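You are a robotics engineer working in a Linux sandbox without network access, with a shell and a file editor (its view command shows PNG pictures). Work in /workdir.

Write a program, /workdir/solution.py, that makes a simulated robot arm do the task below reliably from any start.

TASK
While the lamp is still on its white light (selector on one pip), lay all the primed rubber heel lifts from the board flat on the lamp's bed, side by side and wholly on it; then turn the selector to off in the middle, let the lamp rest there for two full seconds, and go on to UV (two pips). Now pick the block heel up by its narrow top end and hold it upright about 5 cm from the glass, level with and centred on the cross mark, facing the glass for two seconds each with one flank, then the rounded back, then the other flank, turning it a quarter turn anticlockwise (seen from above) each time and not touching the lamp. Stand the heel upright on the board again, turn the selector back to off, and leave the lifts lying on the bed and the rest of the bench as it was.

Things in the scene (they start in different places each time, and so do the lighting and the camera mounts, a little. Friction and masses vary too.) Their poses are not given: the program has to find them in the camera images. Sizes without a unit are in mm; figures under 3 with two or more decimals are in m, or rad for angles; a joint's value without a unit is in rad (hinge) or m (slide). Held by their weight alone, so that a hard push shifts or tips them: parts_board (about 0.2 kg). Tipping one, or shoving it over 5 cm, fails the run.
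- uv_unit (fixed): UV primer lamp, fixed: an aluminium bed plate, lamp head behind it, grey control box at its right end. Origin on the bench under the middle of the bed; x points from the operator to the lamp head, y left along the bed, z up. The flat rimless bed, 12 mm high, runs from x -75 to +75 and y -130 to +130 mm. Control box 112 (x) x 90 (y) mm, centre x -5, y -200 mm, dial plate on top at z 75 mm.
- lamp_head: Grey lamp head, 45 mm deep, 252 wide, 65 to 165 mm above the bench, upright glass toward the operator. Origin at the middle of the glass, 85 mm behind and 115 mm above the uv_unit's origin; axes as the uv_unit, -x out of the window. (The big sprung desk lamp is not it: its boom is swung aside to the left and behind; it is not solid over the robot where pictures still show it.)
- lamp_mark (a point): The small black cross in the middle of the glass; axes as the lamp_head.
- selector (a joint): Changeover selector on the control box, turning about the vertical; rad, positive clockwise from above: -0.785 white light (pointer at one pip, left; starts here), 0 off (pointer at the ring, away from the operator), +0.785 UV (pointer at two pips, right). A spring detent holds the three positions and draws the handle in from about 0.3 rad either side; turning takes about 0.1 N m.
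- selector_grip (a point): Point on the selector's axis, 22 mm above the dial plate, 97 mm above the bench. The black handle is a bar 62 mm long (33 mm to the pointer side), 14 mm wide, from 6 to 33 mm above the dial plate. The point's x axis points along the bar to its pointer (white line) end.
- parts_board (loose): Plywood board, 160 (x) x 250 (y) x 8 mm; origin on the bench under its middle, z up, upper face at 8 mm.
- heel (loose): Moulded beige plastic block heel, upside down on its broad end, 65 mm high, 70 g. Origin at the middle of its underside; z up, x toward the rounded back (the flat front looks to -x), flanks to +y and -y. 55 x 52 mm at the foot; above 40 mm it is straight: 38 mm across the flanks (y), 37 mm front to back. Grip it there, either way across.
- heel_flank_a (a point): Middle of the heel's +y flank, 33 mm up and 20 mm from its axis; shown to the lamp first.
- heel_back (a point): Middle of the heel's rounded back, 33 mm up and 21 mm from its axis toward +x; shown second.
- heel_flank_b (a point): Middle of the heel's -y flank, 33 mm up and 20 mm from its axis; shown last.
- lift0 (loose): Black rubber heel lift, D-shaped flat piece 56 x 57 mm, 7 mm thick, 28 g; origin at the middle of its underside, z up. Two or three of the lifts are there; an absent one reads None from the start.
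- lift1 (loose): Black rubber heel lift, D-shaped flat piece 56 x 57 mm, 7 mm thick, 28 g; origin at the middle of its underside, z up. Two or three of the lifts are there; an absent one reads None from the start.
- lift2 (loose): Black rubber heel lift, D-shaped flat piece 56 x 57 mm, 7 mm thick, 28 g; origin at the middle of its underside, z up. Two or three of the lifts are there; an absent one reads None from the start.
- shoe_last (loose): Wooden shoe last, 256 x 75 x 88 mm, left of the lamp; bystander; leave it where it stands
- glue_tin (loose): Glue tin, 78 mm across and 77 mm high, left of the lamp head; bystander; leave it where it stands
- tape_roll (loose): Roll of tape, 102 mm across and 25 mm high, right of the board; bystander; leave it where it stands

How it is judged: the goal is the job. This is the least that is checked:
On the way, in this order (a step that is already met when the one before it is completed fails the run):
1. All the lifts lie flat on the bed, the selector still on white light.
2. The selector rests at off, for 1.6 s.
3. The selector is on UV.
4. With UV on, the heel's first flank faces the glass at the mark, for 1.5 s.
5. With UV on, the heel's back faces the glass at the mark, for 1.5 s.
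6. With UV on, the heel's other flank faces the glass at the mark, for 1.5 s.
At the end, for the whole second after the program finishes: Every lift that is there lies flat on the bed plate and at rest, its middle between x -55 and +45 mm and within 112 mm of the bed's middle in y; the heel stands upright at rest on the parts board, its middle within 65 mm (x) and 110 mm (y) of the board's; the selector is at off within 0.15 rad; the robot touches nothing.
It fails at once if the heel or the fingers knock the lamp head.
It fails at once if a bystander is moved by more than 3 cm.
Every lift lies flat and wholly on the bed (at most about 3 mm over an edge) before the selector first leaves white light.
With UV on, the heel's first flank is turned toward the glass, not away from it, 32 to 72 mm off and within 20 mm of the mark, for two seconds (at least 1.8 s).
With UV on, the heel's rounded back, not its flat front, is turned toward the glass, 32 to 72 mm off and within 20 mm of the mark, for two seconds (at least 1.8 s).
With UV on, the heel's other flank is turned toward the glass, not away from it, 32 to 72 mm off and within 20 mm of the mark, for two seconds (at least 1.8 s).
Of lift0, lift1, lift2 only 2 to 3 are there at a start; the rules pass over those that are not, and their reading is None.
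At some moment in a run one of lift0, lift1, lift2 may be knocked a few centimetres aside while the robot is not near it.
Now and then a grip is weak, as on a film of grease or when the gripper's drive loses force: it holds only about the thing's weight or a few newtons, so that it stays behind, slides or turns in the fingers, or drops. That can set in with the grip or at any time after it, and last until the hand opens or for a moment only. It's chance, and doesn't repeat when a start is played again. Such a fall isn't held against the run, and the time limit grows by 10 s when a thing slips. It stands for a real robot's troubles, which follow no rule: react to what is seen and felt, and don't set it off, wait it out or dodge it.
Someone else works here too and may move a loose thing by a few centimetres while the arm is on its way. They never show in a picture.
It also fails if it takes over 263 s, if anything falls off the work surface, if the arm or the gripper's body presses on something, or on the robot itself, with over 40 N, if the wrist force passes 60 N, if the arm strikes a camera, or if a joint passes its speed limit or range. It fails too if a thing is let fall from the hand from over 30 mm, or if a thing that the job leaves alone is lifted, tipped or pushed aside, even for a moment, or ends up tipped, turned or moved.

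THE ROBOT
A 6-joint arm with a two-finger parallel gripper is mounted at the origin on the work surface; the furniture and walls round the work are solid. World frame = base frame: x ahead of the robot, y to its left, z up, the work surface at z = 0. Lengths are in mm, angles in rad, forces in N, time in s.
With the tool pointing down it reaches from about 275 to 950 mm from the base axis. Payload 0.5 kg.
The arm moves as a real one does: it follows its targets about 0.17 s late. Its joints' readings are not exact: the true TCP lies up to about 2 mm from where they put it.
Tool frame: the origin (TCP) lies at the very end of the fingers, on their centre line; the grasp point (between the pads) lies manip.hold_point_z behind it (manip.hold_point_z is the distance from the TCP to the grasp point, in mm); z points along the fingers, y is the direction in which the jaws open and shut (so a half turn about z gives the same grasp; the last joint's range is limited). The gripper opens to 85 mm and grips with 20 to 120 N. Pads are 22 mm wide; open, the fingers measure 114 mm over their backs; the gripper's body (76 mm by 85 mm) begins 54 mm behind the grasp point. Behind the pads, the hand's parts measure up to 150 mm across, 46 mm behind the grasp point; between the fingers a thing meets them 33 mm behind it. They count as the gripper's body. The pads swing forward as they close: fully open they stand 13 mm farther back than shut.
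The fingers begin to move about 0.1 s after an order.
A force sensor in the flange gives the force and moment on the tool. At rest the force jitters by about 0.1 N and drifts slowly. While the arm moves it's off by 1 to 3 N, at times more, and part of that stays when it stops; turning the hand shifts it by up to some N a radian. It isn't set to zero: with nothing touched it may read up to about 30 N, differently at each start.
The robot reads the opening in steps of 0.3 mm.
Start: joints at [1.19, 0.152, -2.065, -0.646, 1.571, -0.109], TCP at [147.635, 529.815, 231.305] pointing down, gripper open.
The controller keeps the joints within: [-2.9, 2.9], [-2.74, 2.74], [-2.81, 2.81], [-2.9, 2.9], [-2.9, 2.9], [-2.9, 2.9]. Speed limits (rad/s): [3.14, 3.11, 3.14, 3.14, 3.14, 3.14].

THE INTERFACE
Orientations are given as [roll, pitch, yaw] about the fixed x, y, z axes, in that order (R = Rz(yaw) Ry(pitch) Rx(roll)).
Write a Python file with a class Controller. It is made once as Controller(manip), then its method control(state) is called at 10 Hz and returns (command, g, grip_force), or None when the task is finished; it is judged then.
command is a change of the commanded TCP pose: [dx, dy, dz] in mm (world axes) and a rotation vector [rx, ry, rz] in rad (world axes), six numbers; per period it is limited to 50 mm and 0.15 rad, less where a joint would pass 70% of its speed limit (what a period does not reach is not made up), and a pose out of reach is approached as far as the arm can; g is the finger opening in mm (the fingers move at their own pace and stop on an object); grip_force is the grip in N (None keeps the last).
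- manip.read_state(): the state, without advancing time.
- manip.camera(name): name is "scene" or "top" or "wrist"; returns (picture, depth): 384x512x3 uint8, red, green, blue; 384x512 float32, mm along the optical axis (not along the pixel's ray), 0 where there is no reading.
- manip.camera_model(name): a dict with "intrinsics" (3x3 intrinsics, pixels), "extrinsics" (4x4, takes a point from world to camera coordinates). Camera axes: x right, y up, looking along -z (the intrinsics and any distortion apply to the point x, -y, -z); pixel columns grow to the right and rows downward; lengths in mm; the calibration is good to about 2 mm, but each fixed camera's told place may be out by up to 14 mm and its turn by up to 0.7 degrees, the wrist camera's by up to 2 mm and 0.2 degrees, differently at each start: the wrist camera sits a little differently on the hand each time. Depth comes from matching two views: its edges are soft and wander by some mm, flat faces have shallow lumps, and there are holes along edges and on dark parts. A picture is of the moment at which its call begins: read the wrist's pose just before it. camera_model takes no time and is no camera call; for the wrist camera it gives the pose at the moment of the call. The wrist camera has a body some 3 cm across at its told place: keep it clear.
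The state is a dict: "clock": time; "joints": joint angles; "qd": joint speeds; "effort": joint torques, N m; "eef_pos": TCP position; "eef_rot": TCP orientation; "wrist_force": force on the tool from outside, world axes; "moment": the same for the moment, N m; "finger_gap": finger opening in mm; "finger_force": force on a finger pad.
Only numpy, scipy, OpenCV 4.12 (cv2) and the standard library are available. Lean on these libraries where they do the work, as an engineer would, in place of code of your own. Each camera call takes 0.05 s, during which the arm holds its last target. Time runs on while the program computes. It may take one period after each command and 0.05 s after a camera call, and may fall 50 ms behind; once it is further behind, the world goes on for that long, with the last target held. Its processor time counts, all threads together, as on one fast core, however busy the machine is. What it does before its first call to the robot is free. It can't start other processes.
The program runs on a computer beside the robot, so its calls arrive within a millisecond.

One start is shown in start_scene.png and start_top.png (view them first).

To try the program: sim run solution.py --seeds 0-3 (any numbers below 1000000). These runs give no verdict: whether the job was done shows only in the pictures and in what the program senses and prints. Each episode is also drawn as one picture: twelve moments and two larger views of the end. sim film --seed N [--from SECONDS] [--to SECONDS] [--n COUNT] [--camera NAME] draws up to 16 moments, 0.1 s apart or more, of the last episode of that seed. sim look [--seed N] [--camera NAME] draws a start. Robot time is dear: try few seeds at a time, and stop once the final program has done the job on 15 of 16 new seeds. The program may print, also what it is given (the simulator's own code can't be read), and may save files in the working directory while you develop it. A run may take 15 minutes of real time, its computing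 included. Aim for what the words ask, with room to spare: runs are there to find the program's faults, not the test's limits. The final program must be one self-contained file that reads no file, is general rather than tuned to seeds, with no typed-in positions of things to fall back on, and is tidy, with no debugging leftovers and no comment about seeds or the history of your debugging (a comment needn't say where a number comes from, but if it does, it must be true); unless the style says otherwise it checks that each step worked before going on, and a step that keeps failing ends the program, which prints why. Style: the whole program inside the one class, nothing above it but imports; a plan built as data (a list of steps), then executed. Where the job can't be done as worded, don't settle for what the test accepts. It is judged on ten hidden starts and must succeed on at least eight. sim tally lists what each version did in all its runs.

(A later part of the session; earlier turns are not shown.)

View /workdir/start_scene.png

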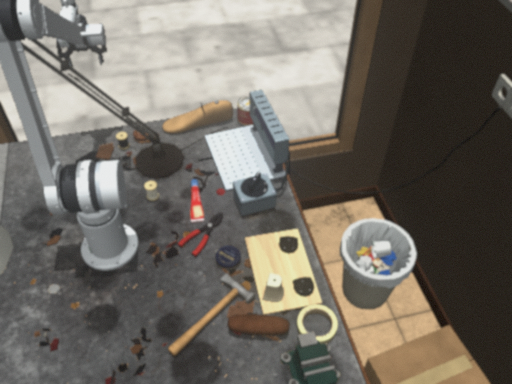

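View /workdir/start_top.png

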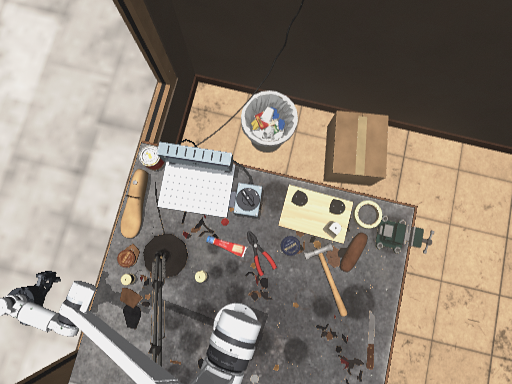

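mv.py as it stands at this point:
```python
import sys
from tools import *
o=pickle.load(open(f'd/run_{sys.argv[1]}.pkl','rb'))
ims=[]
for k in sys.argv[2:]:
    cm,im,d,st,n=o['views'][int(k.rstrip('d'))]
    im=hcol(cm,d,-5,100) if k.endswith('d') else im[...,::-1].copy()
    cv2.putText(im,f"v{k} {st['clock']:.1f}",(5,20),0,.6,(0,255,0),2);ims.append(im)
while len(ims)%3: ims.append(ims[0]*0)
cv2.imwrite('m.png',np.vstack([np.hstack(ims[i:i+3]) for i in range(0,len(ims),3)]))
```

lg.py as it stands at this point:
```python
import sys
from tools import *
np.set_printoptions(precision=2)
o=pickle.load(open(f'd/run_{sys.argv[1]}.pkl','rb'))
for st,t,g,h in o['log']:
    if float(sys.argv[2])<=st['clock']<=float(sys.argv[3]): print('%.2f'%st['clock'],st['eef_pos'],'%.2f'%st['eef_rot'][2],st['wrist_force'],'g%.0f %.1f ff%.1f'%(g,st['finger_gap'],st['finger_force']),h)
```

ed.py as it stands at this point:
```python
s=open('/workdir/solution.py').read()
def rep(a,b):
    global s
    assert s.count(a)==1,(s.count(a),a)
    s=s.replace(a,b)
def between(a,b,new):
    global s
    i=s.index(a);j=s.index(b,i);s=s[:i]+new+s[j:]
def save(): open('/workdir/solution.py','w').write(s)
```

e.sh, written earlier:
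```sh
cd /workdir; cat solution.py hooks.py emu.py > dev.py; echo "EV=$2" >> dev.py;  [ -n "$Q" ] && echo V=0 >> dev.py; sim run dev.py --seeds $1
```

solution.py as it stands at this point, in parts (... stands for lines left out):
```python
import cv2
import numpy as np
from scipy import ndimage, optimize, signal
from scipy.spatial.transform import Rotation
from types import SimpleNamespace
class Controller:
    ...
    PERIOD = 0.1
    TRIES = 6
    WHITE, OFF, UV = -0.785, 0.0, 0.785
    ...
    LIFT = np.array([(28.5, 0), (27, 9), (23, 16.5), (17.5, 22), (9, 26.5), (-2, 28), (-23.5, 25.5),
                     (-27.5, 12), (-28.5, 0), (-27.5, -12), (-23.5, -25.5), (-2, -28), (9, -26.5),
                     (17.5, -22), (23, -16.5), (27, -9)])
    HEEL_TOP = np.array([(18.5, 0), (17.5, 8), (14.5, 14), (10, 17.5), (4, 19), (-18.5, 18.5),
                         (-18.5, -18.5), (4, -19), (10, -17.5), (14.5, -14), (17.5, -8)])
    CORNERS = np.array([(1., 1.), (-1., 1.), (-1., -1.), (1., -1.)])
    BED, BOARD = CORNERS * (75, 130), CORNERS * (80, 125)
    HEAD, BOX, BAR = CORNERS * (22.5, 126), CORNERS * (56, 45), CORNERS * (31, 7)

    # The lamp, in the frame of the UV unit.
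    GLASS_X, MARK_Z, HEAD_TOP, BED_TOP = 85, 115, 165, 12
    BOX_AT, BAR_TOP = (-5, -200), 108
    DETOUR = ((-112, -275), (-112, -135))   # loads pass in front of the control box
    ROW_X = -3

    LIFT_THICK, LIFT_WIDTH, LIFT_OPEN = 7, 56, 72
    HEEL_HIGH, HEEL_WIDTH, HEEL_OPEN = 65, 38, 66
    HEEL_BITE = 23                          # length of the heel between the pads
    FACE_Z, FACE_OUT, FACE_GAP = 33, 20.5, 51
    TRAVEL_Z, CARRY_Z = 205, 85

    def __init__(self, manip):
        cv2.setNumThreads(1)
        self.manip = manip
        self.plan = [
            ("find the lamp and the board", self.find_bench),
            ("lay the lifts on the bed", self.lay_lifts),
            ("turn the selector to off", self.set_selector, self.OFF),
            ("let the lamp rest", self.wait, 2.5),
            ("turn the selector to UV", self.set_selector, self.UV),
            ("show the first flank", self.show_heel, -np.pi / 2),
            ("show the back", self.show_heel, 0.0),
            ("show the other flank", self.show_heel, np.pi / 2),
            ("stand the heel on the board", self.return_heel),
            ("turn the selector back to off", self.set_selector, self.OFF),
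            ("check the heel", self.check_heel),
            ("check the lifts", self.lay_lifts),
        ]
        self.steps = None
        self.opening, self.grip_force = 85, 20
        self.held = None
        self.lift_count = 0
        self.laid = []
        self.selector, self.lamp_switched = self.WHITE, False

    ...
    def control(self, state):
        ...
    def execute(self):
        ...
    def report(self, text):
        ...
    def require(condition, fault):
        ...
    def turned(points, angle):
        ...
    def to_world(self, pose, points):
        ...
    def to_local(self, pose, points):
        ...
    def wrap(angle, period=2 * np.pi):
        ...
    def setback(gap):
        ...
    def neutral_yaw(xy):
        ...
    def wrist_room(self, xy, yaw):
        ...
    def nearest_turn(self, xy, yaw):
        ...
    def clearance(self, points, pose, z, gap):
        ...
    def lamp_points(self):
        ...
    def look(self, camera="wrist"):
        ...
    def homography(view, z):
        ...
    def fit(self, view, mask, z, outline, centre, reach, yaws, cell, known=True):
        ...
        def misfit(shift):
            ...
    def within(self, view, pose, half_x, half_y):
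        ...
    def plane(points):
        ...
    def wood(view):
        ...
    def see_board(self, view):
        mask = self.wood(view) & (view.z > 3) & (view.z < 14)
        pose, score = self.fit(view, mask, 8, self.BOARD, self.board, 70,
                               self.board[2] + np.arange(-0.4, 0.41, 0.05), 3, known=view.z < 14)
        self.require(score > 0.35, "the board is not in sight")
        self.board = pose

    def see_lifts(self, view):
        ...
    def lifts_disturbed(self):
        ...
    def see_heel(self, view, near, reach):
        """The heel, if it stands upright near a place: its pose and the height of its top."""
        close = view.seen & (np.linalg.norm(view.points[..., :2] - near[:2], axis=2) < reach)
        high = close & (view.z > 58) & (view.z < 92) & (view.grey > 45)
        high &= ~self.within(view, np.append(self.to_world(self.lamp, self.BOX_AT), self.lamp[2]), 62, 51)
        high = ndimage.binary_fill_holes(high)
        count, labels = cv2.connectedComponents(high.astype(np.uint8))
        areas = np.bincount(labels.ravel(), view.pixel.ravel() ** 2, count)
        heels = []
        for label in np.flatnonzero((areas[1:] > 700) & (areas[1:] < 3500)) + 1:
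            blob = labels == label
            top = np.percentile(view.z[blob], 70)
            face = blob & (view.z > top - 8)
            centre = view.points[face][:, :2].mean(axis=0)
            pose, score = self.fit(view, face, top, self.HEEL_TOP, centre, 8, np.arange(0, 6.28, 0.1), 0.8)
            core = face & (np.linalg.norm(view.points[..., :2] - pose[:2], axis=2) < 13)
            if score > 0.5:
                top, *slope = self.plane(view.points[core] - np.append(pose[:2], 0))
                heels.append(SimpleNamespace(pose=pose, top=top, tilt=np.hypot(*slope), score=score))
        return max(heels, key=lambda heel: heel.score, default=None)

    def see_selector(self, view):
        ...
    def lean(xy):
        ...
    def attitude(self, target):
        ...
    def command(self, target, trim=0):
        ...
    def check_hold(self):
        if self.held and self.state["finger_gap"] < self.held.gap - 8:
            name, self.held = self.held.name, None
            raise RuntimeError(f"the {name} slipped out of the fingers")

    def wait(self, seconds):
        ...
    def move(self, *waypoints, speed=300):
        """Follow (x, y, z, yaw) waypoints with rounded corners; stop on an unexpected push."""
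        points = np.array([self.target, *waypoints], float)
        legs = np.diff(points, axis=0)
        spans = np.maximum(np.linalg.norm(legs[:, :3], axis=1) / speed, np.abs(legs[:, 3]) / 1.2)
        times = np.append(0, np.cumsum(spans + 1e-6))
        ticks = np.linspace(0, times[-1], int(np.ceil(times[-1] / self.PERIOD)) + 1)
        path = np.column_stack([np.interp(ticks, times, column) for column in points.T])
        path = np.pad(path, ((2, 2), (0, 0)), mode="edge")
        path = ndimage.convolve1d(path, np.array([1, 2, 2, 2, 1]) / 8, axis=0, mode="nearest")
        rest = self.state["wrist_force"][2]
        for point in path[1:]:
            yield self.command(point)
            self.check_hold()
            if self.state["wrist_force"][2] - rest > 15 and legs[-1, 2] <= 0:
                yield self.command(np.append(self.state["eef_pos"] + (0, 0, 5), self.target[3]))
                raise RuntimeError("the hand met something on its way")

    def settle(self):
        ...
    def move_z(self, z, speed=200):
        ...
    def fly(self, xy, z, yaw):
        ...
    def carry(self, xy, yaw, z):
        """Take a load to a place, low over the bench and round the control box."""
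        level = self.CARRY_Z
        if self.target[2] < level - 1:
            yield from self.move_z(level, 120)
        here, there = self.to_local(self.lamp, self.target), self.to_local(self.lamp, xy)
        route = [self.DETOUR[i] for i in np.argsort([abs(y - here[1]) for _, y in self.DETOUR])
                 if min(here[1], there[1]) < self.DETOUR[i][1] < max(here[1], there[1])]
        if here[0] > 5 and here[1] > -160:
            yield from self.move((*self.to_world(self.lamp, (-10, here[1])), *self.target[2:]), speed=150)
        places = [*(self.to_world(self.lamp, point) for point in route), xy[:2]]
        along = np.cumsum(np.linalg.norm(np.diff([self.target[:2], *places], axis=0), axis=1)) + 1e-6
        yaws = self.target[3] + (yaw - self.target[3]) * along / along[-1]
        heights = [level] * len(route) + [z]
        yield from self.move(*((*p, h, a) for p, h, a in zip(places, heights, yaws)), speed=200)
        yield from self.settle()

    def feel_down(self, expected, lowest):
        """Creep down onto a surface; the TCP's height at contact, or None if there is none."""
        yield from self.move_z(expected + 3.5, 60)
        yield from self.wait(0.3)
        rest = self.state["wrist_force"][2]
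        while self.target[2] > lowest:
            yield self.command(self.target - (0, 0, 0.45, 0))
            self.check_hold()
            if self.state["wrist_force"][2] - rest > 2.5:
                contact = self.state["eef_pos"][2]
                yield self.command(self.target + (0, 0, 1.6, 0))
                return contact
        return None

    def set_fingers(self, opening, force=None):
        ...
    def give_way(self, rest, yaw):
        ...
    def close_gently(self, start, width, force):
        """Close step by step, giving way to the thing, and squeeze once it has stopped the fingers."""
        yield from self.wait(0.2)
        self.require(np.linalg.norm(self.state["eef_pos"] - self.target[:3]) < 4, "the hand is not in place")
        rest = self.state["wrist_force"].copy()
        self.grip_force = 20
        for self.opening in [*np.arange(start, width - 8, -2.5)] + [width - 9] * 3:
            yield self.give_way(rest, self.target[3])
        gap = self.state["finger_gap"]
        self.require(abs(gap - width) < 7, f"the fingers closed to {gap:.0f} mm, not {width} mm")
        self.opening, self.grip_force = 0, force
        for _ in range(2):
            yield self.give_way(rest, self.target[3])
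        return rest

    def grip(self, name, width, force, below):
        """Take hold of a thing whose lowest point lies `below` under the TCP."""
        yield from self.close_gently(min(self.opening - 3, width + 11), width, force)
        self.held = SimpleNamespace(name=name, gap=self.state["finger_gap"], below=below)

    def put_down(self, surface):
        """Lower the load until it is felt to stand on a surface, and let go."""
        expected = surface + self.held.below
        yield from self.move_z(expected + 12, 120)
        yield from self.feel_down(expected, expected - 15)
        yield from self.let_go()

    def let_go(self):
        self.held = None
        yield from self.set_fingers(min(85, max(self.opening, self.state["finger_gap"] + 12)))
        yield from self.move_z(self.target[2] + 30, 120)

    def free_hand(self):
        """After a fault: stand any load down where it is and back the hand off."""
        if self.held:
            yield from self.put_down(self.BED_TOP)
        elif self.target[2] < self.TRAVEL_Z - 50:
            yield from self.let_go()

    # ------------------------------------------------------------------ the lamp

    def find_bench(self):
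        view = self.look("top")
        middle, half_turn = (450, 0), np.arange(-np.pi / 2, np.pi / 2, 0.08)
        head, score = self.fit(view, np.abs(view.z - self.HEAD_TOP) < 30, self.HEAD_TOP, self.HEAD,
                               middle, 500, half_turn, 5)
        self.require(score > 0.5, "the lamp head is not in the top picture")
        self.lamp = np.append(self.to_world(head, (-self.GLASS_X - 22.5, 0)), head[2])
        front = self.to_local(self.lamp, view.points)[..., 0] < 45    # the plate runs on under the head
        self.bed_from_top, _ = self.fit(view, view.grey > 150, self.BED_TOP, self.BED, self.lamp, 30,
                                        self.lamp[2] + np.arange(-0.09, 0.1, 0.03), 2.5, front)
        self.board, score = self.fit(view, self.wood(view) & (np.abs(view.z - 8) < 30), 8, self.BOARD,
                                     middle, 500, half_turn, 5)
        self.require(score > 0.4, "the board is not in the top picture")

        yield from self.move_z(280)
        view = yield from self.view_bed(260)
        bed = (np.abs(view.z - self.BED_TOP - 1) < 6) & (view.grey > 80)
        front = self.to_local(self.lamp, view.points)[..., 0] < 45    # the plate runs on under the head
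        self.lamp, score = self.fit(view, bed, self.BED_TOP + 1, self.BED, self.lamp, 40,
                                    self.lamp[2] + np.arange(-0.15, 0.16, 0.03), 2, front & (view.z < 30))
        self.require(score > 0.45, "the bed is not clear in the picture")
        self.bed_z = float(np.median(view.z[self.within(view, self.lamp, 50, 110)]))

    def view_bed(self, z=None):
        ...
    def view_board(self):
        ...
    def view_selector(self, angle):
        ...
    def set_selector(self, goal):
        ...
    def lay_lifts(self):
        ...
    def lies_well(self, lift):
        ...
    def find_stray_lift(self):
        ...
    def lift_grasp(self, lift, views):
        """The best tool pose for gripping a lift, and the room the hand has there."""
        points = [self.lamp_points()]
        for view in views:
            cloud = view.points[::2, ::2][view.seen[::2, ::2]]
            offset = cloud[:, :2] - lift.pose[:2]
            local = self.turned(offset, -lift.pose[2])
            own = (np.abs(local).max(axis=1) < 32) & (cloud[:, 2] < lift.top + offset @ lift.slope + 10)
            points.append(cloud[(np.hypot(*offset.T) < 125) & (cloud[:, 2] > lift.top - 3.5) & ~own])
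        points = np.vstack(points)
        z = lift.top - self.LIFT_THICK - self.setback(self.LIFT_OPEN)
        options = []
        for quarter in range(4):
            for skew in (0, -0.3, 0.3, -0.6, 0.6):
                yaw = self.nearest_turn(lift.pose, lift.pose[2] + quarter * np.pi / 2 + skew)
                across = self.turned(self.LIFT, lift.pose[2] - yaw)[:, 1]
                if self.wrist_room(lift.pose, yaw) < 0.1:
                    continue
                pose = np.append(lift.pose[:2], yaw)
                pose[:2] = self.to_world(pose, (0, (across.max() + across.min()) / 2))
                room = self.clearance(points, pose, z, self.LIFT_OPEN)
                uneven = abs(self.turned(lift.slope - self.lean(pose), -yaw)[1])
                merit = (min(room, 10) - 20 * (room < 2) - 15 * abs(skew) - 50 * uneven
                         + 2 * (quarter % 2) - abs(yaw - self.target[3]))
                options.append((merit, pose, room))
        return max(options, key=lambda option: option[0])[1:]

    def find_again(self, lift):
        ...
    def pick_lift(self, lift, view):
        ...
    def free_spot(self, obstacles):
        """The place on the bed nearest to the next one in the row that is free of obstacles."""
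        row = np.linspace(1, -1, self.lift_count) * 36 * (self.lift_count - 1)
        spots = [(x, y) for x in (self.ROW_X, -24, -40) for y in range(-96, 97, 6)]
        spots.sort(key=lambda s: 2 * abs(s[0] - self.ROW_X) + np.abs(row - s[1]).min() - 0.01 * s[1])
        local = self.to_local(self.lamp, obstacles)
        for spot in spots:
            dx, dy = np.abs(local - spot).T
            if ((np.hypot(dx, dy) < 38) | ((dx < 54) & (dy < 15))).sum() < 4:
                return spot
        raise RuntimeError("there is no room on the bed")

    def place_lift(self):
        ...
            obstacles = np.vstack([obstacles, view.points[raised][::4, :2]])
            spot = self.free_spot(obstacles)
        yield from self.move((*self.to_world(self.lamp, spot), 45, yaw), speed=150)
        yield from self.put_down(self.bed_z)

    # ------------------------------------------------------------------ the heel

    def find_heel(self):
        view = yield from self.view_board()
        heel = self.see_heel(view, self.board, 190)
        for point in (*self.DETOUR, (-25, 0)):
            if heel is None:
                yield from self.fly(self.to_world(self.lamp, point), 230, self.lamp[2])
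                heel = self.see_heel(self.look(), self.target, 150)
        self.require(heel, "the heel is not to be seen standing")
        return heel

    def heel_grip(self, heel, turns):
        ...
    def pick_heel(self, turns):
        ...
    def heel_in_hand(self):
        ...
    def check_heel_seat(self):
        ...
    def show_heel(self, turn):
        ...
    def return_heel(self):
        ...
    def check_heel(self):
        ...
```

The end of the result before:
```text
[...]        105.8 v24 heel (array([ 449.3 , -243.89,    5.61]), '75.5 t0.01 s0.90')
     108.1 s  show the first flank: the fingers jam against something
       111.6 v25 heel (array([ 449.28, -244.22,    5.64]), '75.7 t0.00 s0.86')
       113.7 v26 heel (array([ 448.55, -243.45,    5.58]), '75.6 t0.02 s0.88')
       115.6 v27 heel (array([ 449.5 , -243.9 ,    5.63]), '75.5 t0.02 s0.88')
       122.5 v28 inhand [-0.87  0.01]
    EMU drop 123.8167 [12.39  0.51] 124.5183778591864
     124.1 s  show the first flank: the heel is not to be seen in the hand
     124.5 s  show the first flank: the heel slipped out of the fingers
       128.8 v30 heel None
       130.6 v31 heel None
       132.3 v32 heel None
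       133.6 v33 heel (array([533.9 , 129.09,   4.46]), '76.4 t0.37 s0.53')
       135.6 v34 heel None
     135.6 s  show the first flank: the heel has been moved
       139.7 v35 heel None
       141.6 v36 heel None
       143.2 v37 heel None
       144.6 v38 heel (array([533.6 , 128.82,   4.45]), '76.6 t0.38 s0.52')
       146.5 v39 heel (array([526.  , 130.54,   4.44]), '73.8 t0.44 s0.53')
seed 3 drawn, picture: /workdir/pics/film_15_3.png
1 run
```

```bash
cd /workdir; python3 mv.py 42720 28 33 33d 38 39 39d; python3 lg.py 42720 106.3 108.6;  python3 lg.py 42720 147 149; sim film --seed 3 --from 123.7 --to 126 --n 12 --camera scene
```

View /workdir/m.png

```text
106.32 [ 448.45 -243.29   77.58] -0.68 [ 3.35 -3.63  0.26] g66 66.1 ff0.0 None
106.42 [ 448.47 -243.3    70.18] -0.68 [ 3.66 -3.58  0.63] g66 66.1 ff0.0 None
106.52 [ 448.51 -243.04   62.6 ] -0.68 [ 2.58 -3.79 -0.02] g66 66.1 ff0.0 None
106.62 [ 448.52 -242.98   56.47] -0.68 [ 3.06 -3.07  0.09] g66 66.1 ff0.0 None
106.72 [ 448.66 -243.08   52.48] -0.68 [ 3.23 -3.41 -0.2 ] g66 66.1 ff0.0 None
106.82 [ 448.8  -243.17   50.51] -0.68 [ 3.57 -3.09  0.62] g66 66.1 ff0.0 None
106.92 [ 448.95 -243.25   50.04] -0.68 [ 3.09 -2.92  0.75] g49 66.1 ff0.0 None
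107.02 [ 449.07 -243.37   50.11] -0.68 [ 3.35 -2.97  1.02] g46 66.1 ff0.0 None
107.12 [ 449.1  -243.38   50.13] -0.68 [ 3.32 -3.21  0.76] g44 53.0 ff0.0 None
107.22 [ 449.09 -243.38   50.13] -0.68 [ 3.3  -3.28  1.06] g42 46.7 ff0.0 None
107.32 [ 449.02 -243.34   49.94] -0.68 [ 3.23 -2.9   0.61] g39 43.9 ff0.0 None
107.42 [ 448.95 -243.28   49.7 ] -0.68 [ 3.23 -2.97  0.68] g36 41.5 ff0.0 None
107.52 [ 448.92 -243.27   49.65] -0.68 [ 3.01 -2.96  0.92] g34 39.1 ff0.0 None
107.62 [ 449.07 -243.38   49.83] -0.68 [-1.62  0.22 10.54] g32 37.6 ff19.8 None
107.72 [ 449.08 -243.39   49.84] -0.68 [-1.93  0.28 10.88] g29 37.6 ff19.8 None
107.82 [ 449.09 -243.38   49.84] -0.68 [-1.94  0.2  10.7 ] g29 37.6 ff19.8 None
107.92 [ 449.07 -243.39   49.84] -0.68 [-1.86  0.06 10.73] g29 37.6 ff19.8 None
108.02 [ 449.08 -243.38   49.84] -0.68 [-2.05 -0.14 10.42] g0 37.6 ff19.8 None
108.12 [ 449.18 -243.47   50.05] -0.68 [-9.83  5.04 29.58] g48 36.4 ff59.2 None
108.22 [ 449.17 -243.48   50.06] -0.68 [-9.71  5.2  29.59] g48 36.4 ff59.2 None
108.32 [ 449.02 -243.33   49.79] -0.68 [ 3.78 -3.42  1.33] g48 47.9 ff0.0 None
108.42 [ 448.87 -243.21   49.66] -0.68 [ 3.5  -2.78  1.15] g48 48.5 ff0.0 None
108.52 [ 448.64 -243.04   49.45] -0.68 [ 3.56 -3.06  0.51] g48 48.5 ff0.0 None
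147.06 [479.77 142.11 146.96] -0.36 [ 2.94 -2.76  0.32] g66 66.1 ff0.0 None
147.16 [481.44 141.32 146.45] -0.44 [ 4.29 -2.79 -0.09] g66 66.1 ff0.0 None
147.26 [484.8  140.54 146.77] -0.54 [ 3.53 -2.37  0.75] g66 66.1 ff0.0 None
147.36 [488.03 139.62 146.8 ] -0.65 [ 2.79 -1.85  1.33] g66 66.1 ff0.0 None
147.46 [491.24 138.63 146.75] -0.76 [ 2.96 -2.05  0.54] g66 66.1 ff0.0 None
147.56 [494.48 137.69 146.74] -0.87 [ 2.25 -3.25  0.41] g66 66.1 ff0.0 None
147.66 [497.74 136.73 146.75] -0.98 [ 2.1  -2.73  0.07] g66 66.1 ff0.0 None
147.76 [500.98 135.76 146.72] -1.10 [ 2.18 -2.49  0.26] g66 66.1 ff0.0 None
147.86 [504.23 134.81 146.72] -1.21 [ 1.79 -2.84  0.4 ] g66 66.1 ff0.0 None
147.96 [507.49 133.87 146.72] -1.32 [ 2.47 -2.66  0.85] g66 66.1 ff0.0 None
148.06 [509.   137.   146.25] -1.43 [-16.91  14.85  13.14] g66 66.1 ff11.9 None
148.16 [509.69 141.87 146.36] -1.53 [-35.45  29.58  26.1 ] g66 66.1 ff22.5 None
picture: /workdir/pics/part_2_3.png
```

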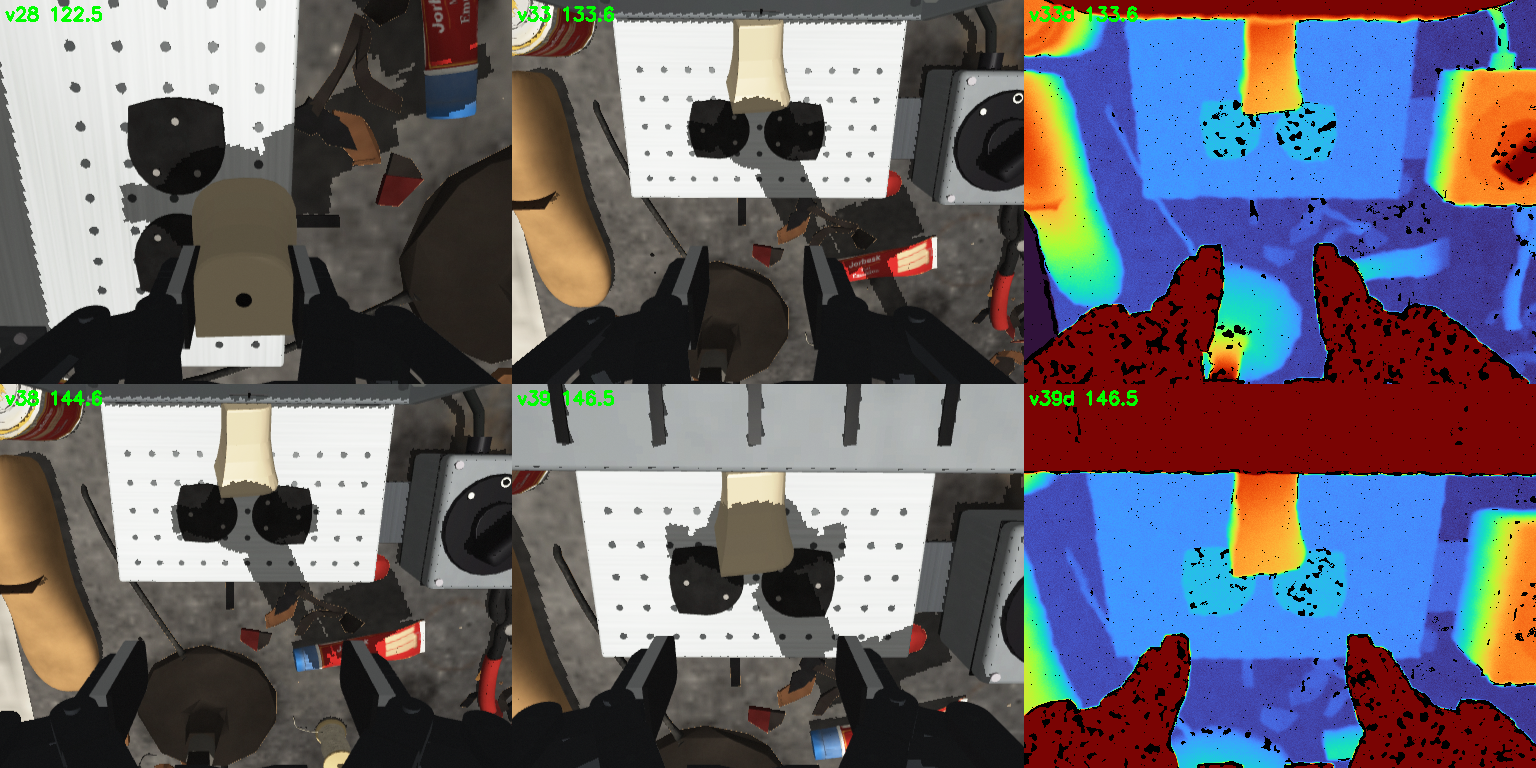

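```bash
cd /workdir; python3 - <<'E'
from ed import *
rep("    ROW_X = -3\n","    ROW_X, ROW_Y = 0, (72, 0, -72)          # a heel that slips at the glass lands squarely on the middle one\n")
rep("    FACE_Z, FACE_OUT, FACE_GAP = 33, 20.5, 51\n","    FACE_Z, FACE_OUT, FACE_GAP = 33, 20.5, 53\n")
rep('''        row = np.linspace(1, -1, self.lift_count) * 36 * (self.lift_count - 1)
        spots = [(x, y) for x in (self.ROW_X, -24, -40) for y in range(-96, 97, 6)]
        spots.sort(key=lambda s: 2 * abs(s[0] - self.ROW_X) + np.abs(row - s[1]).min() - 0.01 * s[1])
''','''        spots = [(x, y) for x in (self.ROW_X, -20, -38) for y in range(-96, 97, 6)]
        spots.sort(key=lambda s: 2 * abs(s[0] - self.ROW_X) + min(abs(y - s[1]) for y in self.ROW_Y)
                   - 0.01 * s[1])
''')
rep('''        rest = self.state["wrist_force"][2]
        for point in path[1:]:
            yield self.command(point)
            self.check_hold()
            if self.state["wrist_force"][2] - rest > 15 and legs[-1, 2] <= 0:
                yield self.command(np.append(self.state["eef_pos"] + (0, 0, 5), self.target[3]))
                raise RuntimeError("the hand met something on its way")
''','''        rising = np.linalg.norm(legs[-1, :2]) < 1 < legs[-1, 2]
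        past = [self.state]
        for point in path[1:]:
            yield self.command(point)
            self.check_hold()
            past = past[-4:] + [self.state]
            push = self.state["wrist_force"] - past[0]["wrist_force"]
            if np.linalg.norm(push) > 14 and not rising:
                away = self.state["eef_pos"] + 4 * push / np.linalg.norm(push)
                yield self.command((*away, self.target[3] + self.wrap(past[-2]["eef_rot"][2] - self.target[3])))
                raise RuntimeError("the hand met something on its way")
''')
rep('''        self.opening, self.grip_force = 0, force
        for _ in range(2):
            yield self.give_way(rest, self.target[3])
        return rest
''','''        self.opening, self.grip_force = 0, force
        yield self.command(self.target + (0, 0, 0.4, 0))    # the pads swing forward as they squeeze
        yield from self.wait(0.2)
        return rest
''')
rep('''        yield from self.move_z(expected + 3.5, 60)
        yield from self.wait(0.3)
''','''        try:
            yield from self.move_z(expected + 12, 120)
            yield from self.move_z(expected + 3.5, 40)
        except RuntimeError:
            if not self.held:
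                raise
        yield from self.wait(0.3)
''') if 0 else None
between("    def put_down","    # ------------------------------------------------------------------ the lamp",'''    def put_down(self, surface):
        """Lower the load until it is felt to stand on a surface, and let go."""
        expected = surface + self.held.below
        if self.target[2] > expected + 12:
            yield from self.move_z(expected + 12, 120)
        yield from self.feel_down(expected, expected - 15)
        yield from self.let_go()

    def let_go(self):
        self.held = None
        yield from self.set_fingers(min(85, max(self.opening, self.state["finger_gap"] + 12)))
        yield from self.move_z(self.target[2] + 30, 120)

    def free_hand(self):
        """After a fault: stand any load down where it is and back the hand off."""
        yield from self.wait(0.3)
        if self.held:
            x, y = self.to_local(self.lamp, self.target)
            if x > self.ROW_X and y > -130:
                yield from self.move((*self.to_world(self.lamp, (self.ROW_X, y)), *self.target[2:]))
            highest = self.bed_z + (self.LIFT_THICK if y > -130 else 0)
            yield from self.put_down(min(highest, self.target[2] - self.held.below - 3))
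        elif self.target[2] < self.TRAVEL_Z - 50:
            yield from self.let_go()

''')
rep('''        if self.held and self.state["finger_gap"]''','''        if self.held and self.held.name == "heel":
            self.heel_near = self.target[:2]
        if self.held and self.state["finger_gap"]''')
rep("        self.laid = []\n","        self.laid = []\n        self.heel_near = None\n")
rep('''                merit = (min(room, 10) - 20 * (room < 2) - 15 * abs(skew) - 50 * uneven
                         + 2 * (quarter % 2) - abs(yaw - self.target[3]))''','''                turn = abs(yaw - self.target[3])
                merit = (min(room, 10) - 20 * (room < 2) - 15 * abs(skew) - 50 * max(uneven, 0.03)
                         + 2 * (quarter % 2) - turn + 3 * (len(views) > 1 and turn < 0.15))''')
rep('''            if score > 0.5:
                top, *slope = self.plane(view.points[core] - np.append(pose[:2], 0))
                heels.append(SimpleNamespace(pose=pose, top=top, tilt=np.hypot(*slope), score=score))
        return max(heels, key=lambda heel: heel.score, default=None)''','''            if score > 0.55:
                top, *slope = self.plane(view.points[core] - np.append(pose[:2], 0))
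                heels.append(SimpleNamespace(pose=pose, top=top, tilt=np.hypot(*slope), score=score))
        return max((heel for heel in heels if heel.tilt < 0.25), key=lambda heel: heel.score, default=None)''')
i=s.index("    def find_heel") if 0 else None
import ed
ed.s=ed.s[:ed.s.index("    def find_heel")]+'''    def station(self):
        """Where the heel's axis stands while it is shown."""
        return self.to_world(self.lamp, (self.GLASS_X - self.FACE_GAP - self.FACE_OUT, 0))

    def find_heel(self):
        """Look for the standing heel where it last left the hand, then on the board and along the way."""
        places = [self.board[:2], *self.to_world(self.lamp, [*self.DETOUR, (-25, 0)])]
        if self.heel_near is not None:
            places.insert(0, self.heel_near - self.turned((25, 0), self.lamp[2]))
        for place in places:
            yield from self.fly(place, 230, self.lamp[2])
            view = self.look()
            if np.linalg.norm(place - self.board[:2]) < 60:
                self.see_board(view)
            heel = self.see_heel(view, place, 190)
            if heel:
                self.heel_near = heel.pose[:2]
                return heel
        raise RuntimeError("the heel is nowhere to be seen standing upright")

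    def heel_grip(self, heel, turns):
        """A tool yaw relative to the heel, and whether the last joint can make the turns with it."""
        options = []
        for grip in np.arange(-2, 3) * np.pi / 2:
            pose = np.append(heel.pose[:2], self.nearest_turn(heel.pose, heel.pose[2] + grip))
            room = self.clearance(self.lamp_points(), pose, heel.top - self.HEEL_BITE, self.HEEL_OPEN)
            if room > 5 and self.wrist_room(pose, pose[2]) > 0.1:
                spare = min(self.wrist_room(self.station(), self.lamp[2] + turn + grip) for turn in turns)
                options.append((spare, grip))
        self.require(options, "there is no room for the hand at the heel")
        spare, grip = max(options)
        return grip, spare > 0.2

    def pick_heel(self, turns):
        """Take the heel so that it can be shown at the turns, by way of the board if need be."""
        heel = yield from self.find_heel()
        self.opening = self.HEEL_OPEN
        yield from self.fly(heel.pose[:2] - self.turned((55, 0), self.lamp[2]), 160, self.lamp[2])
        heel = self.see_heel(self.look(), heel.pose, 90)
        self.require(heel, "the heel has been moved")
        grip, usable = self.heel_grip(heel, turns)
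        yaw = self.nearest_turn(heel.pose, heel.pose[2] + grip)
        yield from self.move((*self.target[:3], yaw), (*heel.pose[:2], 160, yaw))
        yield from self.move_z(heel.top + 15)
        yield from self.settle()
        again = self.see_heel(self.look(), heel.pose, 60)
        self.require(again and np.linalg.norm(again.pose[:2] - heel.pose[:2]) < 6, "the heel has been moved")
        self.require(abs(self.wrap(again.pose[2] - heel.pose[2])) < 0.2, "two looks differ on the heel's turn")
        z = again.top - self.HEEL_BITE - self.setback(self.HEEL_WIDTH)
        yield from self.move((*again.pose[:2], z, yaw), speed=80)
        yield from self.grip("heel", self.HEEL_WIDTH, 45, z - again.top + self.HEEL_HIGH)
        self.held.grip = grip
        yield from self.move_z(z + 10, 60)
        yield from self.wait(0.2)
        if usable and again.tilt < 0.08 and np.linalg.norm(self.lean(again.pose)) < 0.05:
            self.check_heel_seat()
        else:
            yield from self.stand_on_board()
            yield from self.pick_heel(turns)

    def heel_in_hand(self):
        """How far the heel has slid down since it was last measured, and how far it leans."""
        view = self.look()
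        x, y, z = cv2.split(view.in_tool)
        face = (np.abs(x) < 12) & (np.abs(y) < 10) & (z > -40) & (z < 10)
        self.require(face.sum() > 200, "the heel is not to be seen in the hand")
        top, *slope = self.plane(view.in_tool[face])
        return top + self.HEEL_HIGH - self.held.below, np.hypot(*slope)

    def check_heel_seat(self):
        slid, lean = self.heel_in_hand()
        if slid > 5 or lean > 0.12:
            self.held.below += slid + 28 * lean
            raise RuntimeError(f"the heel has slid {slid:.0f} mm and leans {lean:.2f} rad in the fingers")

    def show_heel(self, turn):
        """Hold the heel before the mark, turned by `turn` from facing the glass with its back."""
        if not self.held:
            yield from self.pick_heel((turn, np.pi / 2))
            yield from self.carry(self.to_world(self.lamp, (-45, 0)),
                                  self.lamp[2] + turn + self.held.grip, self.CARRY_Z + 20)
        z = self.bed_z - self.BED_TOP + self.MARK_Z - self.FACE_Z + self.held.below
        yaw = self.lamp[2] + turn + self.held.grip
        yield from self.move((*self.target[:2], z, yaw), (*self.station(), z, yaw), speed=120)
        yield from self.settle()
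        for _ in range(4):
            self.check_heel_seat()
            yield from self.wait(0.5)
        self.check_heel_seat()

    def stand_on_board(self):
        yaw = self.nearest_turn(self.board, self.lamp[2] + self.held.grip)
        yield from self.carry(self.board, yaw, self.CARRY_Z)
        slid, lean = self.heel_in_hand()
        self.held.below += slid + 28 * lean
        yield from self.put_down(self.bed_z - self.BED_TOP + self.BOARD_TOP)

    def return_heel(self):
        """Stand the heel in the middle of the board, unless it is seen to stand well there."""
        for _ in range(2):
            if self.held:
                yield from self.stand_on_board()
            heel = yield from self.find_heel()
            if (np.abs(self.to_local(self.board, heel.pose)) < (50, 95)).all() and heel.tilt < 0.08:
                return
            yield from self.pick_heel((0,))
        raise RuntimeError("the heel does not stand well on the board")
'''
rep('''            ("check the heel", self.check_heel),''','''            ("check the heel", self.return_heel),''')
rep("    LIFT_THICK, LIFT_WIDTH","    BOARD_TOP = 8\n    LIFT_THICK, LIFT_WIDTH")
rep("mask, 8, self.BOARD","mask, self.BOARD_TOP, self.BOARD")
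rep('''self.wood(view) & (np.abs(view.z - 8) < 30), 8, self.BOARD,
                                     middle''','''self.wood(view) & (np.abs(view.z) < 35), self.BOARD_TOP,
                                     self.BOARD, middle''')
rep('''        if self.target[2] < level - 1:
            yield from self.move_z(level, 120)
''','''        if self.target[2] < level - 1:
            yield from self.move_z(level, 120)
''')
rep('''            yield from self.move((*self.to_world(self.lamp, (-10, here[1])), *self.target[2:]), speed=150)''',
'''            yield from self.move((*self.to_world(self.lamp, (-35, here[1])), *self.target[2:]), speed=150)''')
rep("if here[0] > 5 and here[1] > -160:","if here[0] > -20 and here[1] > -160:")
save()
E
bash e.sh 4 "[('heel',lambda L,z,s:L[0]>10 and z>118 and s.state['eef_rot'][2]>-.8),('heel',lambda L,z,s:L[0]<-100 and L[1]<-180 and s.state['eef_rot'][2]>0 and s.state['clock']>175)]"
```

```text
seed 4: stopped at 174.22 s: the program stopped with an error, or used up its computing time (174.22 s, 1.47 s of it while the program computed)
  peaks (forces smoothed over 0.04 s; joint_speed as a share of its limit): {'wrist_N': 20.96, 'joint_speed': 0.56}
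  printed:
    Traceback (most recent call last):
      File "/workdir/dev.py", line 851, in control
        r=super().control(st)
      File "/workdir/dev.py", line 823, in control
        if r is None or (s.log and np.linalg.norm(st['wrist_force']-s.log[max(0,len(s.log)-5)][0]['wrist_force'])>28) or st['clock']>258 and not hasattr(s,'dumped'): s.dump(); s.dumped=1
                                                                                                                                                                      ~~~~~~^^
      File "/workdir/dev.py", line 817, in dump
        pickle.dump(dict(log=s.log,views=s.views,lamp=getattr(s,'lamp',None),board=getattr(s,'board',None),bed_z=getattr(s,'bed_z',None)),open('d/run_%s.pkl'%s.tag,'wb'))
        ~~~~~~~~~~~^^^^^^^^^^^^^^^^^^^^^^^^^^^^^^^^^^^^^^^^^^^^^^^^^^^^^^^^^^^^^^^^^^^^^^^^^^^^^^^^^^^^^^^^^^^^^^^^^^^^^^^^^^^^^^^^^^^^^^^^^^^^^^^^^^^^^^^^^^^^^^^^^^^^^^^
    OSError: [Errno 27] File too large
    tag 29428
       3.8 s  done: find the lamp and the board
       6.0 v2 lifts [  80.94 -491.27    4.57] z17.1 t0.01 s0.92 | [   3.96 -373.01    4.42] z17.3 t0.00 s0.93 | [  -2.7  -493.64    4.32] z16.8 t0.01 s0.92
       8.4 v3 lifts [  81.79 -492.68    4.56] z16.7 t0.01 s0.93 | [   5.37 -374.47    4.43] z16.8 t0.00 s0.74 | [  -1.36 -495.12    4.35] z16.3 t0.00 s0.91
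       8.4 v3 grasp rel 1.57 room 42.1
       10.1 v4 lifts [  81.85 -492.92    4.57] z16.3 t0.00 s0.93
       12.7 v4 feel 0.7 1.3
       23.2 v5 feel 10.8 11.1
       27.5 v6 lifts [ 0.64 69.18  6.02] z21.4 t0.01 s0.92
       29.7 v7 lifts [   4.15 -372.91    4.42] z17.2 t0.02 s0.93 | [  -2.35 -493.53    4.32] z16.8 t0.01 s0.92
       31.9 v8 lifts [   3.19 -373.07    4.42] z16.4 t0.00 s0.92 | [  -3.29 -493.06    4.3 ] z15.8 t0.01 s0.93
       31.9 v8 grasp rel 1.57 room 15.5
       33.8 v9 lifts [   3.35 -373.43    4.42] z16.0 t0.01 s0.92 | [  -2.92 -492.63    4.33] z15.4 t0.01 s0.56
       36.3 v9 feel 0.4 1.0
       46.3 v10 feel 10.9 10.6
       50.6 v11 lifts [ 0.65 69.29  6.04] z21.5 t0.00 s0.92 | [-0.2  -0.71  6.01] z20.9 t0.01 s0.92
       53.0 v12 lifts [  -2.45 -493.73    4.32] z16.7 t0.01 s0.91
       55.4 v13 lifts [  -2.94 -495.49    4.29] z16.5 t0.01 s0.92
       55.4 v13 grasp rel 1.57 room 34.7
       57.1 v14 lifts [  -2.74 -495.87    4.31] z16.1 t0.01 s0.92
       59.7 v14 feel 0.5 1.0
       69.6 v15 feel 10.9 10.6
       73.9 v16 lifts [ 0.63 69.21  6.02] z21.4 t0.00 s0.92 | [-0.02 -0.94  6.01] z21.0 t0.01 s0.93 | [ -0.41 -72.48   6.05] z20.4 t0.01 s0.91
      73.9 s  done: lay the lifts on the bed
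       76.5 v17 sel [  -0.96 -200.3 ] -0.77 109.4
       79.9 v18 disturbed False
       83.7 v19 sel [  -0.72 -201.95] -0.00 109.4
      83.7 s  done: turn the selector to off
      86.2 s  done: let the lamp rest
       87.4 v20 sel [  -0.5  -201.84] -0.00 109.4
       94.3 v21 sel [  -1.2  -203.16] 0.79 109.4
      94.3 s  done: turn the selector to UV
       96.8 v22 heel (array([ 464.18, -218.2 ,    0.57]), '75.3 t0.01 s0.84')
       98.9 v23 heel (array([ 463.85, -216.5 ,    0.51]), '74.5 t0.01 s0.80')
       101.5 v24 heel (array([ 465.94, -215.65,    0.55]), '74.1 t0.01 s0.87')
       105.0 v25 inhand [-0.55  0.01]
       110.9 v26 inhand [-0.52  0.01]
       111.5 v27 inhand [-0.48  0.01]
       112.0 v28 inhand [-0.51  0.01]
       112.6 v29 inhand [-0.54  0.01]
       113.1 v30 inhand [-0.53  0.01]
     113.1 s  done: show the first flank
    EMU drop 114.4833 [11.66 -0.  ] 124.71794040890585
     115.2 s  show the back: the heel slipped out of the fingers
       118.2 v31 heel (array([496.  , 149.09,   5.73]), '85.9 t0.01 s0.68')
       119.9 v32 heel (array([494.85, 148.39,   5.71]), '85.2 t0.01 s0.79')
       122.3 v33 heel (array([496.64, 147.53,   5.7 ]), '85.1 t0.01 s0.91')
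       125.7 v34 inhand [8.6  0.01]
     125.7 s  show the back: the heel has slid 9 mm and leans 0.01 rad in the fingers
       128.1 v34 feel 67.6 72.1
       131.1 v35 heel (array([489.55, 146.45,   5.67]), '85.7 t0.02 s0.89')
       132.8 v36 heel (array([489.57, 145.99,   5.68]), '85.2 t0.01 s0.77')
       134.9 v37 heel (array([490.96, 145.19,   5.71]), '85.1 t0.01 s0.90')
       138.3 v38 inhand [-0.23  0.01]
       142.6 v39 inhand [-0.2  0. ]
       143.2 v40 inhand [-0.21  0.01]
       143.7 v41 inhand [-0.2   0.01]
       144.3 v42 inhand [-0.21  0.  ]
       144.8 v43 inhand [-0.18  0.  ]
     144.8 s  done: show the back
       147.1 v44 inhand [-0.23  0.  ]
       147.6 v45 inhand [-0.22  0.  ]
       148.2 v46 inhand [-0.21  0.  ]
       148.7 v47 inhand [-0.23  0.  ]
       149.3 v48 inhand [-0.19  0.  ]
     149.3 s  done: show the other flank
       153.5 v49 inhand [-0.21  0.01]
       156.5 v49 feel 50.8 49.2
       159.5 v50 heel (array([ 400.22, -277.63,    6.04]), '74.9 t0.02 s0.81')
     159.5 s  done: stand the heel on the board
       162.0 v51 sel [  -1.59 -203.11] 0.78 109.4
       169.2 v52 sel [  -0.96 -201.92] 0.01 109.4
     169.2 s  done: turn the selector back to off
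       171.7 v53 heel (array([ 400.37, -277.63,    6.01]), '74.9 t0.01 s0.73')
     171.7 s  done: check the heel
       174.2 v54 lifts [ 1.   -0.06  6.01] z21.0 t0.01 s0.92 | [ 0.68 69.08  6.03] z21.4 t0.01 s0.93 | [ -0.27 -72.62   6.06] z20.6 t0.00 s0.92
     174.2 s  done: check the lifts
seed 4 drawn, picture: /workdir/pics/film_16_4.png
1 run
```

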